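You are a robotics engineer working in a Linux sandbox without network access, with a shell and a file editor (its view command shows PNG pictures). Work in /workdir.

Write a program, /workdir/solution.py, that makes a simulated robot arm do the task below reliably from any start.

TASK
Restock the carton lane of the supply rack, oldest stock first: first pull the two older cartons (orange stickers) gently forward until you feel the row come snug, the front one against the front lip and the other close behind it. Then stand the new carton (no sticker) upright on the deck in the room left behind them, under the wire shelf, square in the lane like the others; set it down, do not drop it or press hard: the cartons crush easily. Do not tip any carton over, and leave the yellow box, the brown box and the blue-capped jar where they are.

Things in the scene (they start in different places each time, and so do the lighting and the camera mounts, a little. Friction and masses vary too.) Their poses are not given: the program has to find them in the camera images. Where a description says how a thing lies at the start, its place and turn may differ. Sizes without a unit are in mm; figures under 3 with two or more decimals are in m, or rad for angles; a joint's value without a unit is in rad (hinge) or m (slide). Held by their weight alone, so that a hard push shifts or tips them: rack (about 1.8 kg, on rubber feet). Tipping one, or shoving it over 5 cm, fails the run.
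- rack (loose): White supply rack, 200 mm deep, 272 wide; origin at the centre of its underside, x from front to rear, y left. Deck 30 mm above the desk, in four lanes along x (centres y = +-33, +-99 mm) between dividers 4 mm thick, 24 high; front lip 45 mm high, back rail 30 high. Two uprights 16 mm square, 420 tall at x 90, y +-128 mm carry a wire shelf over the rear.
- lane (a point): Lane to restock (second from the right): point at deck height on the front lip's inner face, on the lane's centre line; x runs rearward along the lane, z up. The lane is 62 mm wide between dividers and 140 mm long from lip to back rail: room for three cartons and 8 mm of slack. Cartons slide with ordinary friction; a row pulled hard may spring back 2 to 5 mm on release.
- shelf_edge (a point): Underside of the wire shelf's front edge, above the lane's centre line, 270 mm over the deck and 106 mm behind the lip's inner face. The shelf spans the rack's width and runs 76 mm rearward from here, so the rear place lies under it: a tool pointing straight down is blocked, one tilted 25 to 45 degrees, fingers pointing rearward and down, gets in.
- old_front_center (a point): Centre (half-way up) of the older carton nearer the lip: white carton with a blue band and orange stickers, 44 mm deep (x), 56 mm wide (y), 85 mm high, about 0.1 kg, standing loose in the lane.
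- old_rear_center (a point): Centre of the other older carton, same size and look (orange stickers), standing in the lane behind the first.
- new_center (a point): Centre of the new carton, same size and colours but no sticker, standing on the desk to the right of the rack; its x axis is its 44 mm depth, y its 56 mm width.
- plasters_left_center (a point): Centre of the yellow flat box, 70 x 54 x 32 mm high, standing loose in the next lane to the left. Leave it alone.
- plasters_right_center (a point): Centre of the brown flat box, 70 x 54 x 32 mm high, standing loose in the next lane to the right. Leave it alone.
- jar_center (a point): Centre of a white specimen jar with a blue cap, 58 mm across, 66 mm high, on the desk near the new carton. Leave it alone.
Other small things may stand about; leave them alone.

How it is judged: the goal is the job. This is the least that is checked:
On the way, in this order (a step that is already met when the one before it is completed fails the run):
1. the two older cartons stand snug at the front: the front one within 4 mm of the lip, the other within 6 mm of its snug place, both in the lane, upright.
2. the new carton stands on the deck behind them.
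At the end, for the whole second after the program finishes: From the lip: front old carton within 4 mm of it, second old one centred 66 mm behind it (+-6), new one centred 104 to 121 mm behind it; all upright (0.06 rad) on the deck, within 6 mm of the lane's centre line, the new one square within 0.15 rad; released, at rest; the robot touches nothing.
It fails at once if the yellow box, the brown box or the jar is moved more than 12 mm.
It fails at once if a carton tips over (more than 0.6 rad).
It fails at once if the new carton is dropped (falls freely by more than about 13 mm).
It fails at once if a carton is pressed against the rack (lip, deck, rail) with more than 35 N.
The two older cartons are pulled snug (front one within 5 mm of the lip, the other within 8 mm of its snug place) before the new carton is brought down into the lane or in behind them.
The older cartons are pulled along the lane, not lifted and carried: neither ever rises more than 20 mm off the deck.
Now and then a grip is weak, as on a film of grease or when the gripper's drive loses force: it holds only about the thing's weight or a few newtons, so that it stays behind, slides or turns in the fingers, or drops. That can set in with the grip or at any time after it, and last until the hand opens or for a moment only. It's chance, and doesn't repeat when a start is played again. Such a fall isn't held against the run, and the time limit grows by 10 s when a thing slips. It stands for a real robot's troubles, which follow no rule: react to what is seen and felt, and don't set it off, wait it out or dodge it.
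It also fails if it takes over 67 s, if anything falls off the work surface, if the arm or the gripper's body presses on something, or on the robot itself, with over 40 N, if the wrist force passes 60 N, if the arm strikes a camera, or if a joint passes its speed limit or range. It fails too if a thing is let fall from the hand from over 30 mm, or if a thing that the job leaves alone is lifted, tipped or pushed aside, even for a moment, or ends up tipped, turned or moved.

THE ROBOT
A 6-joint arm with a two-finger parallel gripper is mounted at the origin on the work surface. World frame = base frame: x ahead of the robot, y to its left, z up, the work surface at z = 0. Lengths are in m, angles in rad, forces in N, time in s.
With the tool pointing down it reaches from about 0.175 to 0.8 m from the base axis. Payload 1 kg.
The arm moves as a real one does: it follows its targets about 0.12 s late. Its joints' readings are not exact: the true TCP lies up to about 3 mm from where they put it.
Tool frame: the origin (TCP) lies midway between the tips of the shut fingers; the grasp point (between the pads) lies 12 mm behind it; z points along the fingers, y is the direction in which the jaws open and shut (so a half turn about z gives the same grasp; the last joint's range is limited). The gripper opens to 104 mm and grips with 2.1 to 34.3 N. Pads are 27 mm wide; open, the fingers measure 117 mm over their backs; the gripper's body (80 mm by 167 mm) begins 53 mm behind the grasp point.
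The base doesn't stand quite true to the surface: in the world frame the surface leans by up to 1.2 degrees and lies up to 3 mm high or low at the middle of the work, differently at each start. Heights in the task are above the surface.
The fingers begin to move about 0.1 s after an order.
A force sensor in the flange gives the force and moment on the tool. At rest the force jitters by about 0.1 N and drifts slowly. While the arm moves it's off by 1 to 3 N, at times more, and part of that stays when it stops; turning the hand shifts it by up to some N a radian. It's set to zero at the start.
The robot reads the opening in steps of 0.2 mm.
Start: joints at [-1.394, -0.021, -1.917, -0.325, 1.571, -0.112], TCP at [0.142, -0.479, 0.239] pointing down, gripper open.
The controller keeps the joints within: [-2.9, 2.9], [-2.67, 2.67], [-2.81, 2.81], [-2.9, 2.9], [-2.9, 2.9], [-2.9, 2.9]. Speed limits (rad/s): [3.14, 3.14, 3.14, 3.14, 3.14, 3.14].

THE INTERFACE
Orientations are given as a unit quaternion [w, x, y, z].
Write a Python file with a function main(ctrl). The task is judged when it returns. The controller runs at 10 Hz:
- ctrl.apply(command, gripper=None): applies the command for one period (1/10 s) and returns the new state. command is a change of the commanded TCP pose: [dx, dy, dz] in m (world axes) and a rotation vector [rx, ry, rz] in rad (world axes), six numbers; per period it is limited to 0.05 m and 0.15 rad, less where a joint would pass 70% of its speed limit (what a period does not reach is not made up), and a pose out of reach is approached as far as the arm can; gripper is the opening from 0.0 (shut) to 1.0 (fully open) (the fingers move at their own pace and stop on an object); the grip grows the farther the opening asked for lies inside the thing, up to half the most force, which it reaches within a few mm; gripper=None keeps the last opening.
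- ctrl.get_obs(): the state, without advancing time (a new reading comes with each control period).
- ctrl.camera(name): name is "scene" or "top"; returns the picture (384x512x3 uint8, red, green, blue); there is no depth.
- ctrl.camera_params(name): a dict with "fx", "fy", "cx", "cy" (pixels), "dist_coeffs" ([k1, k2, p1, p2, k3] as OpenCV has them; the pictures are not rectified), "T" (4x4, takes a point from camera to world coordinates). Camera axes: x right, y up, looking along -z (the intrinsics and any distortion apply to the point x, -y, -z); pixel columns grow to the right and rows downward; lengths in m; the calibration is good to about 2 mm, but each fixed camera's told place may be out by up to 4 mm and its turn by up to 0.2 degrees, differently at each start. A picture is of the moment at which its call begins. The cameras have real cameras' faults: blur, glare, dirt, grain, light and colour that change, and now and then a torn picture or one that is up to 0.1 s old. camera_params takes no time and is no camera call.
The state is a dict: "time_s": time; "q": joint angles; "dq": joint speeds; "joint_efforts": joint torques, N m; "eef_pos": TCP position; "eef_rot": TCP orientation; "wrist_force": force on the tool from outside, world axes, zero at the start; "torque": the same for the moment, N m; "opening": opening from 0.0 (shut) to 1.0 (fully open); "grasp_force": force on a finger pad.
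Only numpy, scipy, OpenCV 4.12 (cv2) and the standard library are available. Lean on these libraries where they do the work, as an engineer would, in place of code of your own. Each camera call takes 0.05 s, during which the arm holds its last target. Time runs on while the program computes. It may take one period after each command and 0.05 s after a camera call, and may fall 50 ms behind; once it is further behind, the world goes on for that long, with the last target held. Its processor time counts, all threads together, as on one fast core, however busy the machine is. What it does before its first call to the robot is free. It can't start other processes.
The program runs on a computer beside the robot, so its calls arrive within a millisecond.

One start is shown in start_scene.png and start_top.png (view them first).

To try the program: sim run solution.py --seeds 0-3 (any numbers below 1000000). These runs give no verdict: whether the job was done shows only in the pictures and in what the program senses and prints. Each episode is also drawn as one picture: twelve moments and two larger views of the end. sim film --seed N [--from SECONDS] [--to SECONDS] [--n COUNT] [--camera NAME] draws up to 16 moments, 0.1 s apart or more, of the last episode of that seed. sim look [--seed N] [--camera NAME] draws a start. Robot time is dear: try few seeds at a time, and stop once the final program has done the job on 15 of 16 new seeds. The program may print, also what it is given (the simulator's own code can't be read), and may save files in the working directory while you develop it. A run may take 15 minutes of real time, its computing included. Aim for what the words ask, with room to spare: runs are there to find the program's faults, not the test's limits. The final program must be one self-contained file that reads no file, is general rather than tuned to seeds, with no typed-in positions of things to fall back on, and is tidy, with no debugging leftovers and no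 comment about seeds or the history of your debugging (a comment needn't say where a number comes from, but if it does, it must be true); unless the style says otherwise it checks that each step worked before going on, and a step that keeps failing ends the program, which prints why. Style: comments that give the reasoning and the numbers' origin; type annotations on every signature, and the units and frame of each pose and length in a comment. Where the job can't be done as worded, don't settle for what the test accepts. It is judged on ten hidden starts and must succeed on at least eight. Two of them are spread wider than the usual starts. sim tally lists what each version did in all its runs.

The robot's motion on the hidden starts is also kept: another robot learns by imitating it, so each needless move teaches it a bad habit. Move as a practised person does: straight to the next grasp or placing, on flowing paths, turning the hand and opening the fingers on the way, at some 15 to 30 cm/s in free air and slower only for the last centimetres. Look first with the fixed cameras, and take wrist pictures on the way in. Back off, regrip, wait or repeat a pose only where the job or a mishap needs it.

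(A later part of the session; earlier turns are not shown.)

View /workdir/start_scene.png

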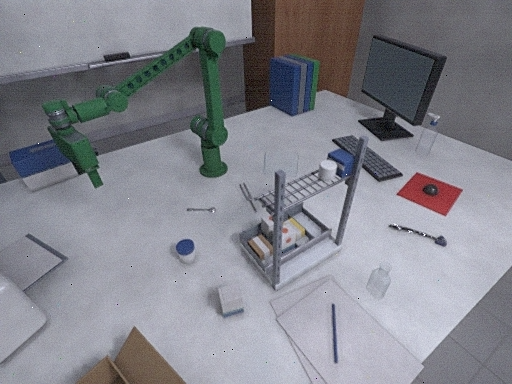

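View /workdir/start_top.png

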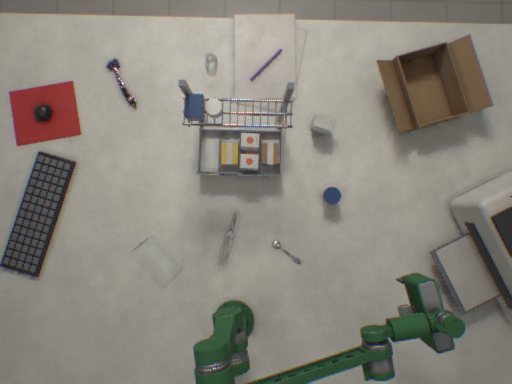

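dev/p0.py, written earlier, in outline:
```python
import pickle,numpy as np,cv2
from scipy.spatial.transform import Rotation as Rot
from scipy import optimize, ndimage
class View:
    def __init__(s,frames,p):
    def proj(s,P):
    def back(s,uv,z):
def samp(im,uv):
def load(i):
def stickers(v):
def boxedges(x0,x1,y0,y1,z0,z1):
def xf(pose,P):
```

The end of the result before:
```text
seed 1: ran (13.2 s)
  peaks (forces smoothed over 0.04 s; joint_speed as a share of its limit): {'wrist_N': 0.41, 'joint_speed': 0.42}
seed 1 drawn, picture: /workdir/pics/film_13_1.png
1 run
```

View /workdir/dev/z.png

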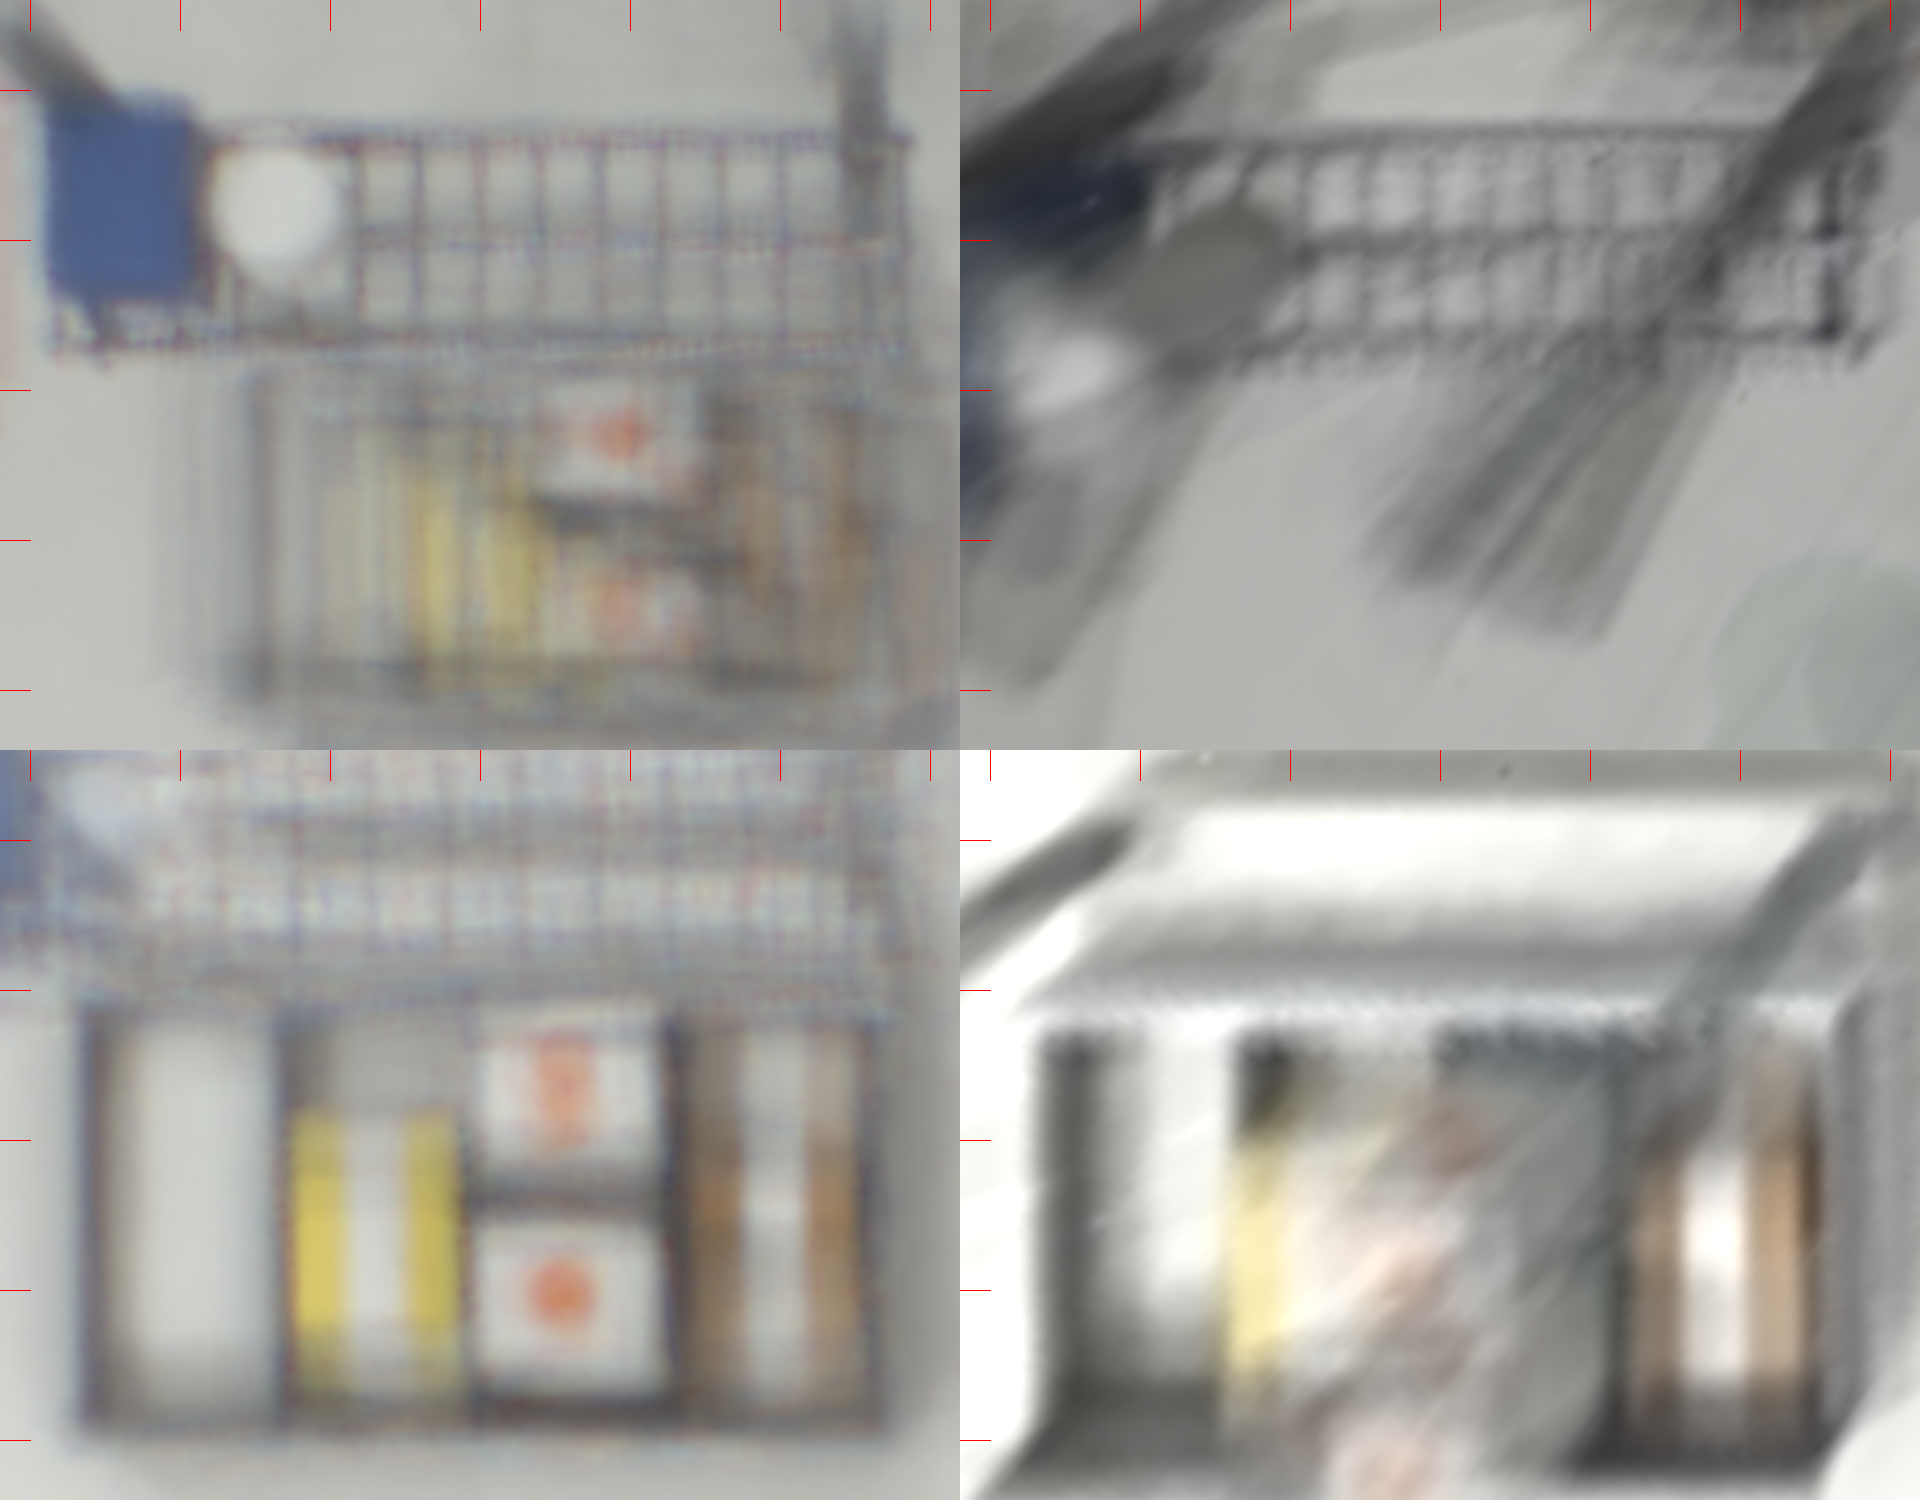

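```bash
cd /workdir; cat > dev/a1.py <<'E'
import sys; sys.path.insert(0,'dev')
from p0 import *
np.set_printoptions(precision=2,suppress=True,linewidth=200)
log,pics,pt,ps=pickle.load(open("dev/probe.pkl","rb"))
for k,(o,p,q) in enumerate(log):
    if k<72 or k%3==0: print(k,o["eef_pos"]*1e3,(o["eef_pos"]-p)*1e3,o["wrist_force"],np.round(o["torque"]*10,2),round(o["opening"]*104,1),o["q"] if k%10==0 else "")
rows=[]
for o,a,b in pics:
    row=[]
    R=Rot.from_quat(np.roll(o["eef_rot"],-1)).as_matrix()
    for im,p in((a,pt),(b,ps)):
        v=View([im],p); c=v.proj(o["eef_pos"]-R[:,2]*.1).astype(int); x0,y0=np.maximum(c-[70,60],0);k=5
        im=cv2.resize(im[y0:y0+120,x0:x0+140,::-1],None,fx=k,fy=k,interpolation=cv2.INTER_CUBIC)
        w=o["opening"]*52
        for E in [boxedges(-40,40,-83.5,83.5,-150,-65),boxedges(-13.5,13.5,w,w+6.5,-65,0),boxedges(-13.5,13.5,-w-6.5,-w,-65,0),boxedges(0,0,0,0,-300,0)]:
            for e in E:
                A,B=((v.proj(e@R.T+o["eef_pos"])-[x0,y0]+.5)*k).astype(int); cv2.line(im,tuple(A),tuple(B),(0,0,255),1)
        row.append(im)
    rows.append(np.hstack(row))
cv2.imwrite("dev/z.png",np.vstack(rows))
E
python3 dev/a1.py
```

View /workdir/dev/z.png

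View /workdir/pics/film_13_1.png

```text
0 [ 141.95 -477.21  236.29] [-1.02 -1.72  0.69] [ 0.03  0.12 -0.06] [-0.    0.07  0.09] 104.0 [-1.39 -0.02 -1.92 -0.32  1.57 -0.11]
1 [ 143.65 -476.41  237.45] [-3.09 -5.71  2.46] [-0.09 -0.05 -0.05] [-0.06 -0.03 -0.12] 86.7 
2 [ 147.29 -472.31  237.25] [-5.44 -9.22  3.24] [-0.25  0.27  0.42] [-0.03  0.1   0.01] 79.0 
3 [ 153.08 -465.31  236.51] [ -7.6  -12.31   3.82] [ 0.13 -0.26  1.38] [-0.12  0.13  0.07] 78.2 
4 [ 160.76 -455.67  235.32] [ -9.61 -14.96   4.21] [-0.23  1.37  1.21] [ 0.07  0.39 -0.1 ] 77.9 
5 [ 170.16 -443.82  233.83] [-11.36 -17.26   4.55] [0.19 0.8  0.18] [0.27 0.26 0.03] 77.9 
6 [ 181.07 -430.05  232.08] [-12.83 -19.21   4.83] [ 0.44  0.32 -1.28] [ 0.14  0.47 -0.03] 77.9 
7 [ 193.24 -414.67  230.11] [-14.03 -20.81   5.06] [-0.2   0.03  0.78] [0.12 0.59 0.11] 77.9 
8 [ 206.42 -398.01  227.96] [-14.96 -22.06   5.22] [0.26 1.88 0.88] [0.12 0.6  0.03] 77.9 
9 [ 220.37 -380.37  225.67] [-15.61 -22.94   5.32] [0.26 0.87 2.46] [0.44 0.76 0.09] 77.9 
10 [ 234.84 -362.06  223.27] [-15.98 -23.48   5.37] [-1.27  1.93  0.66] [0.62 1.03 0.13] 77.9 [-1.21 -0.29 -2.29 -0.59  1.75 -0.45]
11 [ 249.59 -343.39  220.82] [-16.09 -23.66   5.35] [0.26 2.36 0.45] [0.4  1.15 0.27] 77.9 
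12 [ 264.35 -324.68  218.36] [-15.92 -23.48   5.28] [-0.53  2.74  3.52] [0.51 1.2  0.35] 77.9 
13 [ 278.91 -306.21  215.93] [-15.47 -22.92   5.17] [1.24 3.43 0.72] [0.46 1.46 0.39] 77.9 
14 [ 293.07 -288.25  213.58] [-14.68 -21.92   5.01] [-0.12  3.19  0.97] [0.46 1.63 0.47] 77.9 
15 [ 306.69 -270.93  211.35] [-13.45 -20.33   4.81] [-1.15  5.75 -0.28] [0.4  1.6  0.36] 77.9 
16 [ 319.66 -254.28  209.58] [-11.63 -17.84   4.87] [-1.56  3.07  0.89] [0.33 1.97 0.54] 77.9 
17 [ 330.96 -239.78  208.18] [-10.01 -15.63   5.06] [-1.64  5.38  2.88] [0.19 1.89 0.64] 77.9 
18 [ 340.64 -227.22  206.62] [ -8.29 -13.17   4.8 ] [0.05 4.67 2.74] [-0.03  2.05  0.64] 77.9 
19 [ 348.65 -216.8   205.29] [ -6.26 -10.34   4.45] [-0.66  4.76  1.3 ] [0.14 2.03 0.65] 77.9 
20 [ 354.77 -208.88  204.29] [-3.91 -7.21  4.07] [-0.8   4.94  1.31] [0.18 2.17 0.73] 77.9 [-0.87 -0.35 -2.56 -1.02  1.97 -0.76]
21 [ 358.64 -204.12  203.51] [-1.36 -4.12  3.51] [-0.36  5.1   0.48] [0.12 2.23 0.68] 77.9 
22 [ 360.33 -202.21  203.06] [ 0.33 -2.21  3.06] [-0.45  5.28  1.53] [-0.08  2.34  0.9 ] 77.9 
23 [ 360.72 -201.97  202.91] [ 0.72 -1.97  2.91] [-1.21  4.92  1.73] [-0.12  2.2   0.75] 77.9 
24 [ 360.72 -202.12  202.85] [ 0.72 -2.12  2.85] [-1.08  5.16  1.47] [-0.18  2.26  0.75] 77.9 
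25 [ 360.54 -202.49  202.79] [ 0.54 -2.49  2.79] [-1.21  5.26  1.23] [-0.05  2.04  0.9 ] 77.9 
26 [ 360.22 -203.08  202.76] [ 0.22 -3.08  2.76] [-1.13  5.13  1.67] [-0.11  2.38  0.95] 77.9 
27 [ 360.05 -203.36  202.74] [ 0.05 -3.36  2.74] [-1.28  5.22  1.32] [-0.19  2.28  0.78] 77.9 
28 [ 359.84 -203.29  202.53] [ 1.84 -3.29  2.53] [-1.58  5.15  1.47] [-0.07  2.3   0.63] 77.9 
29 [ 358.54 -202.86  202.24] [ 2.54 -2.86  2.24] [-1.12  5.22  1.57] [-0.1   2.16  0.79] 77.9 
30 [ 356.8  -202.54  202.35] [ 2.8  -2.54  2.35] [-0.04  5.2   1.22] [-0.07  2.2   0.82] 77.9 [-0.86 -0.35 -2.58 -1.05  1.98 -0.78]
31 [ 354.92 -202.35  202.51] [ 2.92 -2.35  2.51] [-0.75  4.83  1.44] [0.07 2.4  0.67] 77.9 
32 [ 352.98 -202.24  202.62] [ 2.98 -2.24  2.62] [-0.55  4.81  1.98] [-0.15  2.08  0.67] 77.9 
33 [ 351.   -202.18  202.69] [ 3.   -2.18  2.69] [-0.41  5.37  1.19] [-0.07  2.2   0.69] 77.9 
34 [ 349.   -202.16  202.72] [ 3.   -2.16  2.72] [0.08 5.25 0.68] [-0.26  2.14  0.9 ] 77.9 
35 [ 347.   -202.16  202.73] [ 3.   -2.16  2.73] [-0.32  4.89  0.68] [-0.11  2.39  1.04] 77.9 
36 [ 345.   -202.16  202.74] [ 3.   -2.16  2.74] [0.07 5.46 0.99] [-0.17  2.36  0.9 ] 77.9 
37 [ 342.99 -202.16  202.74] [ 2.99 -2.16  2.74] [-0.95  5.37  1.4 ] [-0.04  2.26  0.74] 77.9 
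38 [ 341.38 -202.18  202.75] [ 1.38 -2.18  2.75] [-0.66  5.34  1.38] [-0.12  2.17  0.93] 77.9 
39 [ 340.87 -202.18  202.75] [ 0.87 -2.18  2.75] [-0.76  5.33  1.1 ] [-0.06  2.27  0.7 ] 77.9 
40 [ 340.76 -202.17  202.73] [ 0.76 -2.17  2.73] [-0.53  5.18  1.32] [-0.15  2.23  1.  ] 77.9 [-0.9  -0.41 -2.61 -0.99  2.   -0.82]
41 [ 340.74 -202.16  202.72] [ 0.74 -2.16  2.72] [-0.76  5.35  1.36] [-0.09  2.27  0.76] 77.9 
42 [ 340.69 -202.09  202.53] [ 0.69 -2.09  4.53] [-0.7   5.26  1.66] [-0.01  2.37  0.83] 77.9 
43 [ 340.72 -202.12  201.31] [ 0.72 -2.12  5.31] [-0.44  5.11  2.07] [-0.09  2.3   0.69] 77.9 
44 [ 340.7  -202.11  199.26] [ 0.7  -2.11  5.26] [-0.27  4.78  2.  ] [-0.2   2.18  0.79] 77.9 
45 [ 340.71 -202.12  197.14] [ 0.71 -2.12  5.14] [-0.77  4.48  1.56] [-0.2   2.44  0.64] 77.9 
46 [ 340.72 -202.13  195.06] [ 0.72 -2.13  5.06] [-0.52  5.34  2.38] [-0.24  2.09  0.89] 77.9 
47 [ 340.73 -202.14  193.01] [ 0.73 -2.14  5.01] [-0.82  4.94  2.52] [-0.14  2.13  0.82] 77.9 
48 [ 340.73 -202.15  190.99] [ 0.73 -2.15  4.99] [-1.13  4.21  2.42] [-0.16  2.05  0.72] 77.9 
49 [ 340.74 -202.16  188.98] [ 0.74 -2.16  4.98] [-0.65  5.38  1.94] [-0.26  2.17  0.95] 77.9 
50 [ 340.74 -202.16  186.98] [ 0.74 -2.16  4.98] [-0.74  5.3   2.43] [-0.07  2.2   0.95] 77.9 [-0.9  -0.36 -2.63 -1.07  2.   -0.82]
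51 [ 340.74 -202.16  184.98] [ 0.74 -2.16  4.98] [-0.82  4.9   2.37] [-0.04  2.08  0.78] 77.9 
52 [ 340.69 -202.1   183.23] [ 0.69 -2.1   3.23] [-0.83  4.72  2.11] [-0.15  2.18  0.8 ] 77.9 
53 [ 340.72 -202.14  182.81] [ 0.72 -2.14  2.81] [-0.77  4.68  2.37] [0.05 1.94 0.78] 77.9 
54 [ 340.75 -202.17  182.77] [ 0.75 -2.17  2.77] [-0.95  4.98  2.37] [-0.07  2.05  0.84] 77.9 
55 [ 340.75 -202.18  182.77] [ 0.75 -2.18  2.77] [-0.76  4.9   2.33] [-0.22  2.04  0.72] 77.9 
56 [ 340.69 -202.1   182.65] [ 0.69 -3.1   2.65] [-0.76  4.84  2.42] [-0.08  2.06  0.75] 77.9 
57 [ 340.54 -201.51  182.21] [ 0.54 -3.51  2.21] [-1.16  5.04  2.12] [-0.19  2.01  0.8 ] 77.9 
58 [ 340.54 -200.59  182.25] [ 0.54 -3.59  2.25] [-1.87  4.33  2.28] [-0.1   2.22  0.78] 77.9 
59 [ 340.59 -199.52  182.41] [ 0.59 -3.52  2.41] [-1.08  4.96  2.13] [-0.2   2.24  0.66] 77.9 
60 [ 340.65 -198.43  182.55] [ 0.65 -3.43  2.55] [-1.41  5.12  1.9 ] [-0.1   2.17  0.69] 77.9 [-0.89 -0.35 -2.65 -1.1   2.   -0.81]
61 [ 340.7  -197.36  182.63] [ 0.7  -3.36  2.63] [-1.21  4.77  1.34] [-0.25  2.17  0.8 ] 77.9 
62 [ 340.72 -196.31  182.68] [ 0.72 -3.31  2.68] [-1.45  4.95  1.87] [-0.03  2.04  0.61] 77.9 
63 [ 340.74 -195.29  182.71] [ 0.74 -3.29  2.71] [-0.81  4.39  1.39] [0.03 2.3  0.74] 77.9 
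64 [ 340.74 -194.28  182.72] [ 0.74 -3.28  2.72] [-0.54  4.9   1.27] [-0.13  2.27  0.63] 77.9 
65 [ 340.74 -193.28  182.72] [ 0.74 -3.28  2.72] [-1.13  4.21  1.86] [-0.16  2.22  0.76] 77.9 
66 [ 340.74 -192.46  182.72] [ 0.74 -2.46  2.72] [-0.77  4.89  1.15] [-0.03  2.15  0.71] 77.9 
67 [ 340.74 -192.21  182.73] [ 0.74 -2.21  2.73] [-0.66  4.82  1.55] [-0.1   2.24  0.73] 77.9 
68 [ 340.74 -192.17  182.73] [ 0.74 -2.17  2.73] [-0.52  4.9   1.63] [-0.01  2.17  0.72] 77.9 
69 [ 340.73 -192.17  182.73] [ 0.73 -2.17  2.73] [-0.46  4.71  1.57] [-0.1   2.31  0.83] 77.9 
70 [ 340.97 -192.27  182.79] [-1.36 -0.23  2.21] [-1.    4.82  1.77] [-0.06  2.24  0.82] 77.9 [-0.88 -0.36 -2.66 -1.1   1.99 -0.79]
71 [ 343.07 -193.98  182.59] [-5.79  3.78  0.37] [-1.46  4.21  0.8 ] [0.06 2.32 0.86] 60.6 
72 [ 349.17 -199.42  184.47] [-9.72  7.11 -0.25] [-1.36  4.51  1.48] [0.12 2.4  0.92] 53.0 
75 [ 384.98 -231.11  193.76] [-17.99  13.99  -1.98] [-1.36  4.01  2.1 ] [0.34 2.33 0.61] 52.1 
78 [ 434.54 -274.47  206.13] [-18.82  14.72  -2.21] [-1.61  5.35  2.31] [0.42 2.21 0.47] 52.1 
81 [ 478.96 -313.03  217.42] [-12.18   9.21  -0.36] [-1.43  5.37  2.74] [0.96 1.9  0.27] 52.1 
84 [ 499.42 -330.83  222.43] [-0.58 -0.83  2.43] [-0.81  4.78  1.19] [1.03 1.69 0.47] 52.1 
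87 [ 500.63 -332.06  222.68] [ 0.63 -2.06  2.68] [-0.72  4.26  1.82] [1.19 1.85 0.33] 52.1 
90 [ 500.83 -332.08  222.71] [ 0.46 -2.08  2.71] [-0.56  4.5   1.76] [1.32 1.9  0.19] 52.1 [-0.7   0.23 -2.06 -1.28  1.62 -0.08]
93 [ 505.08 -330.03  222.61] [-0.12 -0.03  2.61] [-0.86  4.87  2.12] [1.05 2.   0.39] 1.1 
96 [ 512.62 -329.93  222.34] [-1.47  0.07  2.34] [-1.27  4.47  1.27] [0.47 2.21 0.65] 0.4 
99 [ 521.68 -331.91  222.07] [-3.32 -1.91  2.07] [-0.81  5.55  2.78] [-0.17  2.32  0.84] 0.4 
102 [ 532.74 -332.14  222.02] [-3.17 -2.14  2.02] [-0.71  5.49  1.17] [-0.96  1.92  1.  ] 0.4 
105 [ 542.13 -332.91  222.2 ] [-2.67 -2.91  2.2 ] [-3.14  6.72  1.31] [-1.57  1.67  1.06] 0.4 
108 [ 548.59 -332.89  222.52] [-1.05 -2.89  2.52] [-3.19  5.65  1.7 ] [-1.86  1.36  1.25] 0.4 
111 [ 550.44 -332.45  222.6 ] [ 0.44 -2.45  2.6 ] [-2.66  5.32  1.48] [-1.81  1.3   1.06] 0.4 
114 [ 550.66 -332.2   222.68] [ 0.66 -2.2   2.68] [-2.84  5.04  1.5 ] [-1.94  1.27  1.08] 0.4
```

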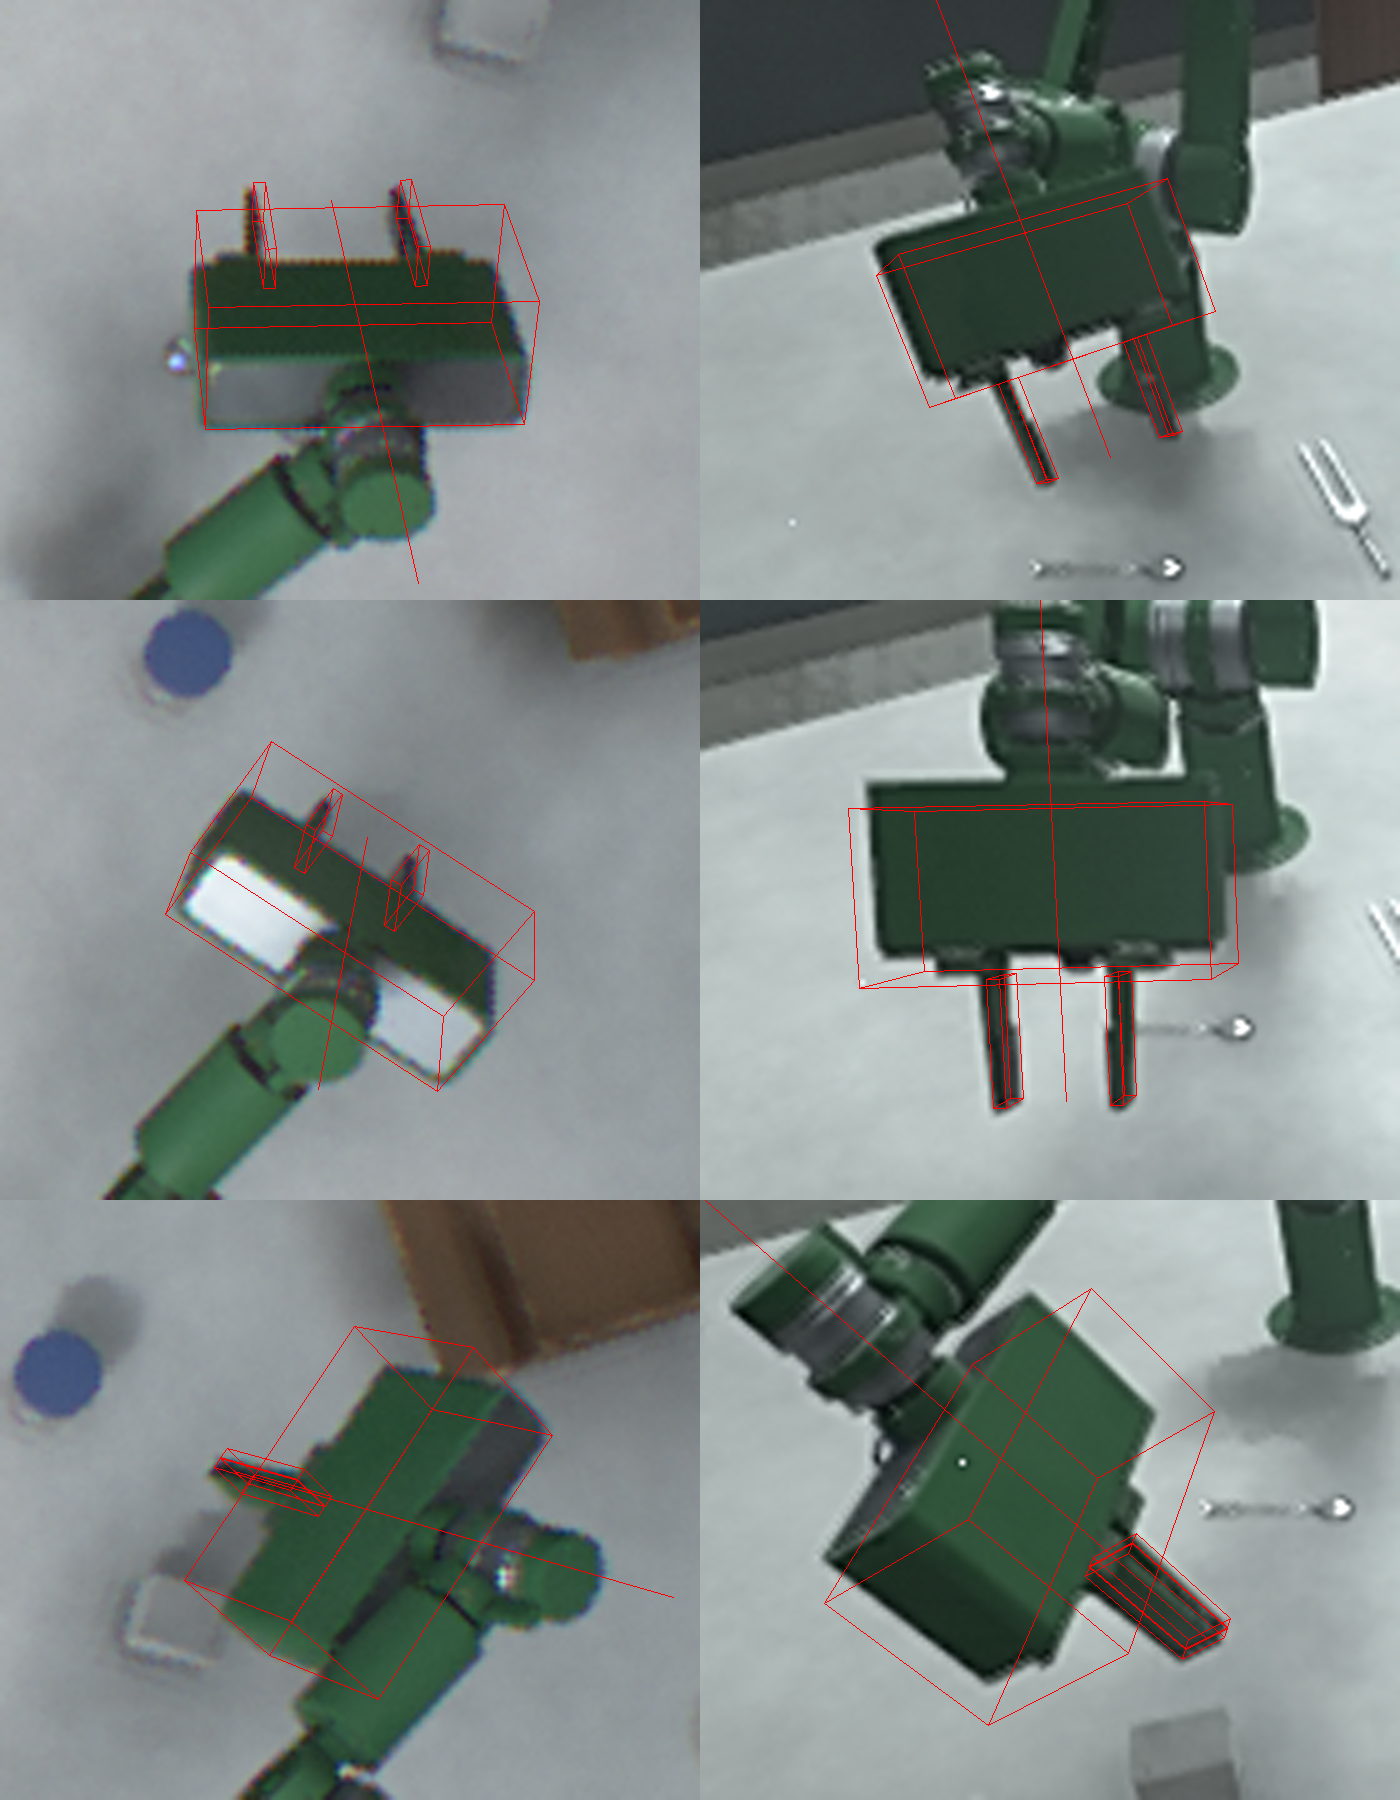

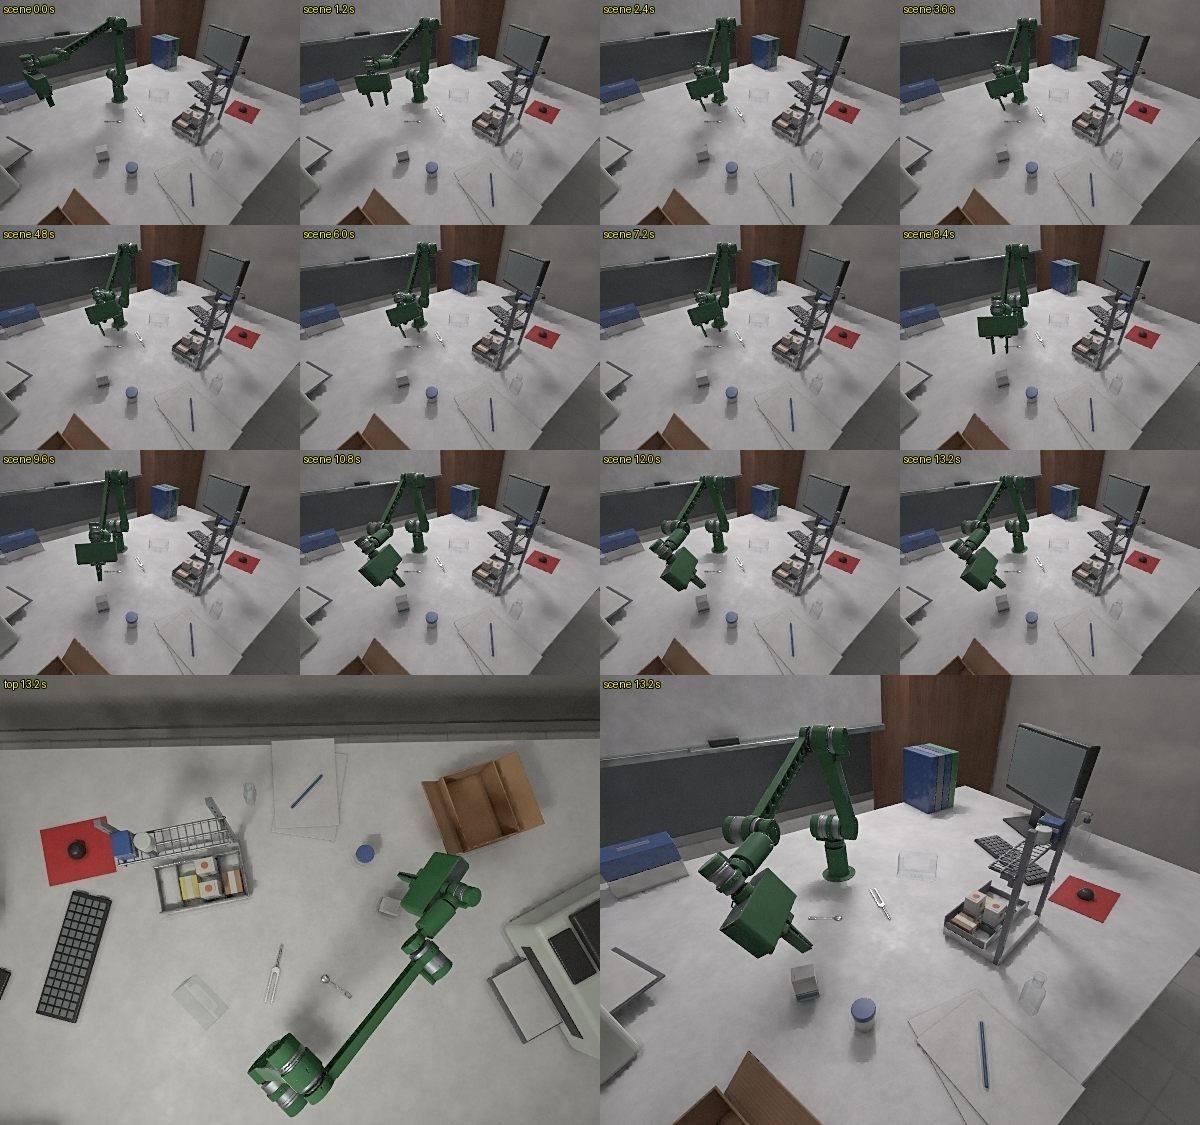

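```bash
cd /workdir; cat > dev/fk.py <<'E'
import pickle,numpy as np
from scipy.spatial.transform import Rotation as Rot
from scipy import optimize
np.set_printoptions(precision=4,suppress=True,linewidth=200)
log=pickle.load(open("/workdir/dev/probe.pkl","rb"))[0]
Q=np.array([o["q"] for o,_,_ in log]);P=np.array([o["eef_pos"] for o,_,_ in log]);R=Rot.from_quat([np.roll(o["eef_rot"],-1) for o,_,_ in log])
import itertools
def rz(a):return Rot.from_rotvec(np.outer(a,[0,0,1]))
def ry(a):return Rot.from_rotvec(np.outer(a,[0,1,0]))
def rx(a):return Rot.from_rotvec(np.outer(a,[1,0,0]))
best=[]
for s5,s6,ax,o5 in itertools.product((1,-1),(1,-1),(0,2),(0,np.pi/2,np.pi,-np.pi/2)):
  for ax6 in (0,1,2):
    A=rz(Q[:,0])*ry(Q[:,1]-Q[:,2]+Q[:,3])*Rot.from_rotvec(np.outer(s5*Q[:,4]+o5,np.eye(3)[ax]))*Rot.from_rotvec(np.outer(s6*Q[:,5],np.eye(3)[ax6]))
    D=A.inv()*R; best.append(((D*D[0].inv()).magnitude().max(),s5,s6,ax,o5,ax6,D[0].as_matrix().round(2).tolist()))
best.sort(key=lambda b:b[0]);print(best[:3])
a2=Q[:,1];a3=a2-Q[:,2];a4=a3+Q[:,3]
cols=[np.tile([0,0,1.],(len(Q),1)),rz(Q[:,0]).apply([0,1,0])]
for a in (a2,a3,a4):
    cols+=[(rz(Q[:,0])*ry(a)).apply([0,0,1])]
cols+=[R.apply([0,0,1])]
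A=np.stack(cols,-1).reshape(-1,len(cols)); x=np.linalg.lstsq(A,P.ravel(),rcond=None)[0]; print(x,abs(A@x-P.ravel()).max())
for o,p,q in log[26::14]: print((Rot.from_quat(np.roll(o["eef_rot"],-1))*Rot.from_quat(q).inv()).as_rotvec())
E
python3 dev/fk.py
```

```text
[(np.float64(9.0535947795956e-16), 1, -1, 2, 0, 1, [[-0.0, -1.0, -0.0], [0.0, 0.0, -1.0], [1.0, -0.0, 0.0]]), (np.float64(9.883825419534326e-16), 1, 1, 2, -1.5707963267948966, 0, [[0.0, 0.0, 1.0], [-0.0, -1.0, 0.0], [1.0, -0.0, -0.0]]), (np.float64(1.0429598422709814e-15), 1, 1, 2, 3.141592653589793, 1, [[-0.0, 1.0, -0.0], [-0.0, 0.0, 1.0], [1.0, 0.0, 0.0]])]
[0.208  0.0558 0.3523 0.3626 0.1605 0.2058] 3.608224830031759e-16
[ 0.0003 -0.0089 -0.0018]
[ 0.0007 -0.009   0.0003]
[ 0.0006 -0.009   0.0003]
[ 0.0007 -0.009   0.0003]
[-0.0019 -0.0102  0.0307]
[-0.0014 -0.0062 -0.1075]
[ 0.0064 -0.0055 -0.0041]
```

```bash
cd /workdir; cat > dev/p2.py <<'E'
import sys; sys.path.insert(0,'dev')
from p0 import *
np.set_printoptions(precision=2,suppress=True,linewidth=200)
res=pickle.load(open("dev/r0.pkl","rb"))
res[0]=np.array([.575,.025,-.12,0,0,0])
# lines: name, a, b, kind, bright direction
def lines(ci,cam):
    L=[]
    for x in (13,48,83): L.append((f"long{x}",(x,-125,303),(x,35,303),"ridge",None))
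    for y in (-128,128):
        cs=np.array([(90+a,y+b) for a in(-8,8) for b in(-8,8)],float); d=cs-cam[:2]; m=np.array([90,y])-cam[:2]
        ang=m[0]*d[:,1]-m[1]*d[:,0]
        for nm,k in (("a",ang.argmin()),("b",ang.argmax())):
            c=cs[k]; side=np.array([-m[1],m[0],0])/np.hypot(*m)*(1 if nm=="b" else -1)
            L.append((f"up{y}{nm}",(*c,40 if ci else 350),(*c,415),"step",side))
        if ci==0: L.append((f"uptop{y}",(98,y-6,420),(98,y+6,420),"step",(1,0,0)))
        else:
            L.append((f"uptopx{y}",(82,y-6,420),(82,y+6,420),"step",(-1,0,0)))
            L.append((f"uptopy{y}",(84,y+8,420),(96,y+8,420),"step",(0,1,0)))
    if ci==0:
        for y in range(-120,41,20): L.append((f"cross",(20,y,306),(78,y,306),"dark",None))
        L.append(("lip",(-98,-130,65),(-98,130,65),"dark",None))
        L.append(("lipo",(-100,-130,55),(-100,130,55),"step",(-1,0,0)))
        for y in (132,66,0,-66,-132): L.append((f"div{y}",(-85,y,46),(25,y,46),"dark",None))
        L.append(("left",(-85,134,54),(25,134,54),"step",(0,1,0)))
        L.append(("right",(-85,-134,54),(25,-134,54),"step",(0,-1,0)))
        L.append(("d66",(-85,68,54),(25,68,54),"step",(0,1,0)))
    else:
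        L.append(("lipR",(-98,-132,75),(-98,-70,75),"step",(-1,0,0)))
        L.append(("lipL",(-98,80,75),(-98,132,75),"step",(-1,0,0)))
        L.append(("lipend",(-100,-136,35),(-100,-136,72),"step",(0,-1,0)))
        L.append(("lipendL",(-96,136,56),(-96,136,74),"step",(0,1,0)))
        L.append(("left",(-85,132,54),(25,132,54),"step",(0,1,0)))
        L.append(("leftfoot",(-75,130,30),(0,130,30),"step",(0,-1,0)))
        L.append(("rightfoot",(-90,-134,30),(35,-134,30),"step",(0,0,-1)))
        L.append(("rightbot",(-90,-136,0),(70,-136,0),"any",(0,0,-1)))
        L.append(("rearbot",(100,-110,0),(100,130,0),"any",(0,0,-1)))
        L.append(("reartop",(100,-110,30),(100,110,30),"step",(0,0,1)))
        L.append(("railtop",(48,-110,60),(48,130,60),"step",(0,0,1)))
    out=[]
    for nm,a,b,kind,side in L:
        a,b=np.array(a,float),np.array(b,float); n=max(1,round(np.linalg.norm(b-a)/(60 if nm=="cross" else 40)))
        for k in range(n): out.append((nm,(a+(b-a)*k/n)/1e3,(a+(b-a)*(k+1)/n)/1e3,kind,np.array(side if side is not None else ((1,0,0) if abs(b-a)[1]>1 else (0,1,0)),float)))
    return out
S=np.arange(-5,5.01,.25)
def measure(v,pose,L,w):
    A=xf(pose,np.array([l[1] for l in L]));B=xf(pose,np.array([l[2] for l in L]));C=xf(pose,np.array([(l[1]+l[2])/2+l[4]*.002 for l in L]))
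    a,b,c=v.proj(A),v.proj(B),v.proj(C); d=b-a; n=np.c_[-d[:,1],d[:,0]]; n/=np.linalg.norm(n,axis=1)[:,None]; m=v.proj((A+B)/2); n*=np.sign(((c-m)*n).sum(1))[:,None]
    t=np.linspace(0,1,12)
    uv=a[:,None,None]+d[:,None,None]*t[None,None,:,None]+n[:,None,None]*S[None,:,None,None]
    pr=samp(v.lum,uv).mean(-1); pr/=pr.mean(1,keepdims=True)
    d1=ndimage.gaussian_filter1d(pr,2,order=1,mode="nearest")*4; d2=ndimage.gaussian_filter1d(pr,3,order=2,mode="nearest")*16
    k=np.array([l[3] for l in L])[:,None]
    r=np.where(k=="step",d1,np.where(k=="any",abs(d1),np.where(k=="dark",d2,d2)))
    j=np.clip((r*np.exp(-.5*(S/w)**2)).argmax(1),1,len(S)-2); I=np.arange(len(L))
    for _ in range(3): j=np.clip(j+np.argmax([r[I,j-1],r[I,j],r[I,j+1]],0)-1,1,len(S)-2)
    y0,y1,y2=r[I,j-1],r[I,j],r[I,j+1]; s=S[j]+.25*np.clip(.5*(y0-y2)/np.minimum(y0-2*y1+y2,-1e-9),-1,1)
    return m+n*s[:,None],n,np.clip(y1/.04,0,1)
def fit(views,p):
    x=np.r_[p,0,0,0]
    for w in (2.5,1.5,1,1):
        M=[]
        for ci,v in enumerate(views):
            q=x[:6].copy(); q[[0,1,3]]+=x[6:]*(1-2*ci)
            cam=Rot.from_euler("z",-q[2]).apply(v.c-[q[0],q[1],0])*1e3
            L=lines(ci,cam); M.append((L,np.array([(l[1]+l[2])/2 for l in L]),*measure(v,q,L,w)))
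        def f(x,raw=False):
            r=[]
            for ci,(v,(L,P,m,n,wt)) in enumerate(zip(views,M)):
                q=x[:6].copy(); q[[0,1,3]]+=x[6:]*(1-2*ci)
                r.append(((m-v.proj(xf(q,P)))*n).sum(1)*(1 if raw else wt/.3))
            return r if raw else np.concatenate(r+[x[3:]/[.004,.012,.012,.003,.003,.003]])
        o=optimize.least_squares(f,x,loss="cauchy",f_scale=w,x_scale=.003); x=o.x
    return x,M,f(x,True)
if __name__=="__main__":
  st={};out={}
  for i in range(12):
    vs=load(i)
    for v in vs: v.lum=cv2.GaussianBlur(v.rgb@np.float32([.3,.55,.15]),(0,0),.5)
    x,M,r=fit(vs,res[i]); out[i]=x
    t=vs[0]; q=x[:6].copy(); q[[0,1,3]]+=x[6:]
    sy=[]
    o=cv2.GaussianBlur(np.log(t.rgb[...,0]+8)-np.log(t.rgb[...,1]+8),(0,0),.7)
    R=(Rot.from_rotvec([q[4],q[5],0])*Rot.from_rotvec([0,0,q[2]]))
    for u,w,_ in stickers(t)[:3]:
        p=o[w-5:w+6,u-5:u+6]
        if p.shape!=(11,11): continue
        p=np.clip(p-(p.max()*.4+.6*np.median(p)),0,None); cy,cx=ndimage.center_of_mass(p)
        P=R.inv().apply(t.back((u-5+cx,w-5+cy),q[3]+.115)-q[[0,1,3]])*1e3+[96,33,0]
        if abs(P[1])<10: sy+=list(P[:2])
    print(i,x*1e3,np.array(sy))
    for ci in (0,1):
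        g={}
        for l,rr,wt in zip(M[ci][0],r[ci],M[ci][4]): g.setdefault((ci,l[0]),[]).append((rr,wt))
        for k,a in g.items(): a=np.array(a); st.setdefault(k,[]).append((np.median(a[:,0]),a[:,1].mean()))
  for k,a in st.items(): a=np.array(a); print(k,"med %.2f mad %.2f wt %.2f"%(np.median(a[:,0]),1.48*np.median(abs(a[:,0]-np.median(a[:,0]))),a[:,1].mean()),a[:,0].round(1))
  pickle.dump(out,open("dev/r1.pkl","wb"))
E
python3 dev/p2.py
```

```text
0 [ 577.02   23.23 -159.83   -3.89    9.79   -1.43    5.77   -1.52   -2.91] [107.44   0.74  44.71  -0.62]
1 [586.06 263.26 179.05 -12.02   3.89  22.62   2.8    1.81  -0.82] [103.6   -1.65  32.8   -1.04]
2 [ 578.53   48.2  -115.48   -1.14   18.19   -4.75    3.26   -0.84    0.2 ] [100.46   0.37  40.45   0.74]
3 [585.19 116.96  52.13  -8.98   8.12 -25.29   2.82  -3.89   1.89] [ 31.9   -0.46 110.89  -1.07]
4 [ 588.87   29.18 -120.24   -0.77   -0.34   10.79    1.77   -0.58   -3.6 ] [111.2   -0.6   38.47  -0.45]
5 [511.96  95.24 -52.43  -4.26  19.57   1.5    1.81  -0.67  -0.47] [94.61  1.03 31.26 -0.13]
6 [553.2   83.79 -16.94  -0.27  -0.24   9.51   1.27  -1.63   0.19] [ 43.66   0.91 106.72  -0.9 ]
7 [618.16  75.19 -68.39  -2.87  21.04 -12.42  -0.25   0.88  -8.49] [ 35.55   0.06 112.83  -0.69]
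8 [602.61 251.28 123.14 -14.44   4.48   9.33   2.7    0.34  -3.64] [41.22 -1.91 93.25 -2.3 ]
9 [517.84 -35.08 111.79  -6.2  -11.64   4.03   6.56  -2.64   2.82] [93.77  0.74 42.1   1.1 ]
10 [ 543.32  -26.12 -100.9    -3.6     8.94    7.58    0.66   -1.7    -2.19] [101.     0.93  36.39  -0.79]
11 [ 518.03  192.53 -140.08   -6.05   -5.09   -6.59    0.81   -0.29    1.6 ] [114.78   0.05  33.19   0.9 ]
(0, 'long13') med 0.50 mad 0.68 wt 0.96 [-0.4  0.5  0.6  0.3  1.3  0.2  1.3  0.2  0.5 -0.5  1.2  1.1]
(0, 'long48') med 0.05 mad 0.14 wt 0.99 [-0.2  0.1  0.2  0.   0.6  0.   0.8 -0.1 -0.   0.   0.1  0.5]
(0, 'long83') med -0.13 mad 0.15 wt 1.00 [ 1.  -0.2 -0.2 -0.1 -0.2 -0.   0.  -0.3 -0.4 -0.2 -0.1 -0. ]
(0, 'up-128a') med -0.08 mad 0.38 wt 0.99 [-0.1 -0.3 -0.6 -0.1  0.   0.5  0.   0.2  0.1 -1.  -0.8 -0.7]
(0, 'up-128b') med -0.34 mad 0.28 wt 1.00 [-0.5 -0.1 -0.  -0.2  0.2 -0.4 -0.2 -0.3 -0.6 -1.9 -0.8 -0.5]
(0, 'uptop-128') med 0.06 mad 1.02 wt 0.94 [ 1.9 -0.7  0.1  1.2 -0.9  0.5 -0.5  1.4 -0.3  1.3 -0.1  0. ]
(0, 'up128a') med -0.64 mad 0.20 wt 1.00 [-0.8 -0.2 -0.8 -0.3 -0.5 -0.5 -1.  -0.7 -1.4 -0.6 -0.6 -0.7]
(0, 'up128b') med -0.09 mad 0.20 wt 0.94 [ 0.1 -2.   0.2 -0.1 -0.1 -0.1  0.2 -0.  -1.9 -0.3 -0.1 -0.1]
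(0, 'uptop128') med 0.01 mad 0.42 wt 1.00 [ 0.2  0.3 -0.   0.9 -0.5 -0.2 -0.5  0.7 -0.3  0.3  0.1 -0.3]
(0, 'cross') med 0.03 mad 0.12 wt 0.90 [-0.   0.  -0.3  0.1 -0.1  0.   0.1  0.2  0.   0.  -0.  -0.1]
(0, 'lip') med 0.38 mad 0.31 wt 0.98 [ 0.7  0.7  0.2 -0.1  0.2  1.4  0.2  0.3  0.5  1.   0.3  0.5]
(0, 'lipo') med 0.21 mad 0.18 wt 0.98 [-0.1  0.3  0.4  0.3  0.2  0.1  0.6 -0.1  0.1  0.1  0.6  0.3]
(0, 'div132') med -0.50 mad 0.22 wt 1.00 [-0.5 -0.7 -0.6 -0.5 -0.4 -0.4 -0.3 -0.3 -1.4 -0.5 -0.8 -0.9]
(0, 'div66') med -0.10 mad 0.12 wt 1.00 [-0.2  0.  -0.2 -0.1 -0.  -0.   0.  -0.2 -0.1 -0.1 -0.2  0.1]
(0, 'div0') med 1.46 mad 0.48 wt 0.95 [1.3 2.8 1.2 1.8 0.9 1.9 1.6 1.7 3.2 1.2 1.  1.2]
(0, 'div-66') med 0.30 mad 0.32 wt 1.00 [ 0.8  0.4  0.5  0.3  0.3  1.   0.1  0.4  0.1 -0.2 -0.4 -0.1]
(0, 'div-132') med 0.68 mad 0.29 wt 0.98 [0.5 0.7 0.8 1.  0.1 0.7 0.1 0.5 0.2 0.9 0.7 0.8]
(0, 'left') med -0.12 mad 0.11 wt 0.98 [-0.1 -0.4 -0.2 -0.2  0.  -0.2 -0.1 -0.1  0.4  0.1 -0.1 -0.1]
(0, 'right') med 0.21 mad 0.28 wt 0.88 [ 0.3  0.1  0.1 -0.4  0.6  0.4  0.2  0.   0.9  1.  -0.2  0.2]
(0, 'd66') med 0.14 mad 0.17 wt 1.00 [0.1 0.  0.1 0.  0.4 0.1 0.1 0.1 1.2 0.4 0.3 0.4]
(1, 'long13') med 0.27 mad 0.07 wt 0.99 [ 0.2  0.   0.4  0.2  0.3  0.3  0.3  0.3 -1.   0.3  0.3  0.2]
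(1, 'long48') med 0.01 mad 0.09 wt 1.00 [ 0.1 -0.1  0.1 -0.1 -0.   0.1  0.  -0.1  0.2  0.1 -0.  -0. ]
(1, 'long83') med -0.14 mad 0.15 wt 1.00 [-0.  -0.5  0.1 -0.1 -0.1 -0.2 -0.2  0.1 -0.4  0.  -0.2 -0.2]
(1, 'up-128a') med -0.21 mad 0.10 wt 1.00 [-0.2 -0.2 -0.4 -0.5 -0.3 -0.2 -0.3 -0.9 -0.1 -0.2 -0.2 -0.2]
(1, 'up-128b') med -0.22 mad 0.17 wt 0.98 [-0.1 -0.2 -0.  -0.2 -0.4 -0.4 -0.2 -0.1 -0.5 -0.4 -0.2 -0.3]
(1, 'uptopx-128') med 0.28 mad 0.58 wt 1.00 [ 0.7 -0.1  0.6  1.2  0.   0.9 -0.1  0.2 -0.9  0.4 -2.   0.4]
(1, 'uptopy-128') med 0.26 mad 0.50 wt 1.00 [ 0.2 -0.7  0.4 -2.   0.4  1.2  0.   0.7 -0.8  0.5 -1.7  0.4]
(1, 'up128a') med -0.21 mad 0.15 wt 0.99 [-0.1 -0.1 -0.2 -0.6 -0.2 -0.3 -0.1 -0.5 -0.  -0.3 -0.3 -0.1]
(1, 'up128b') med -0.25 mad 0.09 wt 0.97 [-0.3 -0.3 -0.2 -0.  -0.3 -0.3 -0.4 -0.  -0.3 -0.2 -0.2 -0.4]
(1, 'uptopx128') med -0.56 mad 1.25 wt 1.00 [-0.3 -0.6 -2.1 -0.5 -0.9  0.1 -1.8  0.9 -1.7  0.5  0.1 -2.5]
(1, 'uptopy128') med -0.95 mad 1.10 wt 0.96 [-0.9 -0.3 -2.  -0.3 -2.3 -1.2 -2.  -0.1 -1.  -0.6  0.8 -1.9]
(1, 'lipR') med 0.12 mad 0.16 wt 1.00 [ 0.2  0.   0.2  1.2  0.   0.1 -0.   0.9  0.1  0.3  0.  -0.2]
(1, 'lipL') med 0.18 mad 0.26 wt 0.99 [ 0.7  0.2  0.2  2.2  0.   0.2  0.1  0.4 -0.   1.1  0.1 -0. ]
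(1, 'lipend') med -0.01 mad 0.21 wt 1.00 [ 0.8  0.  -0.2  0.7 -0.   0.2 -0.2 -0.1  0.   0.3 -0.1 -0.1]
(1, 'lipendL') med -0.18 mad 0.15 wt 1.00 [-1.  -0.1 -0.1  0.6 -0.1 -0.4 -0.1 -0.2 -0.2 -0.5 -0.2 -0.2]
(1, 'left') med 0.08 mad 0.14 wt 1.00 [ 0.1  0.1  0.3  0.4  0.  -0.   0.3  0.1 -0.   0.7 -0.   0. ]
(1, 'leftfoot') med -0.33 mad 0.19 wt 1.00 [-0.4 -0.3 -0.4 -0.3 -0.2 -0.1 -0.6 -0.4  0.  -1.  -0.3 -0.2]
(1, 'rightfoot') med -0.00 mad 0.23 wt 1.00 [ 0.9  0.2 -0.  -0.2 -0.1  0.2  0.  -0.2 -0.2  0.   0.1 -0.1]
(1, 'rightbot') med -0.36 mad 0.93 wt 1.00 [-0.2 -0.3 -1.3 -1.7  0.4 -1.4  0.2 -0.   0.4 -1.4 -0.9 -0.4]
(1, 'rearbot') med 0.27 mad 1.48 wt 1.00 [-1.  -1.5  0.   0.3  0.9  1.7  1.1  0.2 -1.4  1.5  0.8 -1.2]
(1, 'reartop') med -0.02 mad 0.22 wt 1.00 [-0.  -0.2 -0.1 -0.2  0.1  0.1  0.1 -1.2 -0.   0.3  0.6 -0.2]
(1, 'railtop') med -1.00 mad 0.52 wt 0.97 [-1.3  0.1 -1.4 -1.2 -2.6 -1.  -1.  -1.9  0.  -0.9 -0.8  0.3]
```

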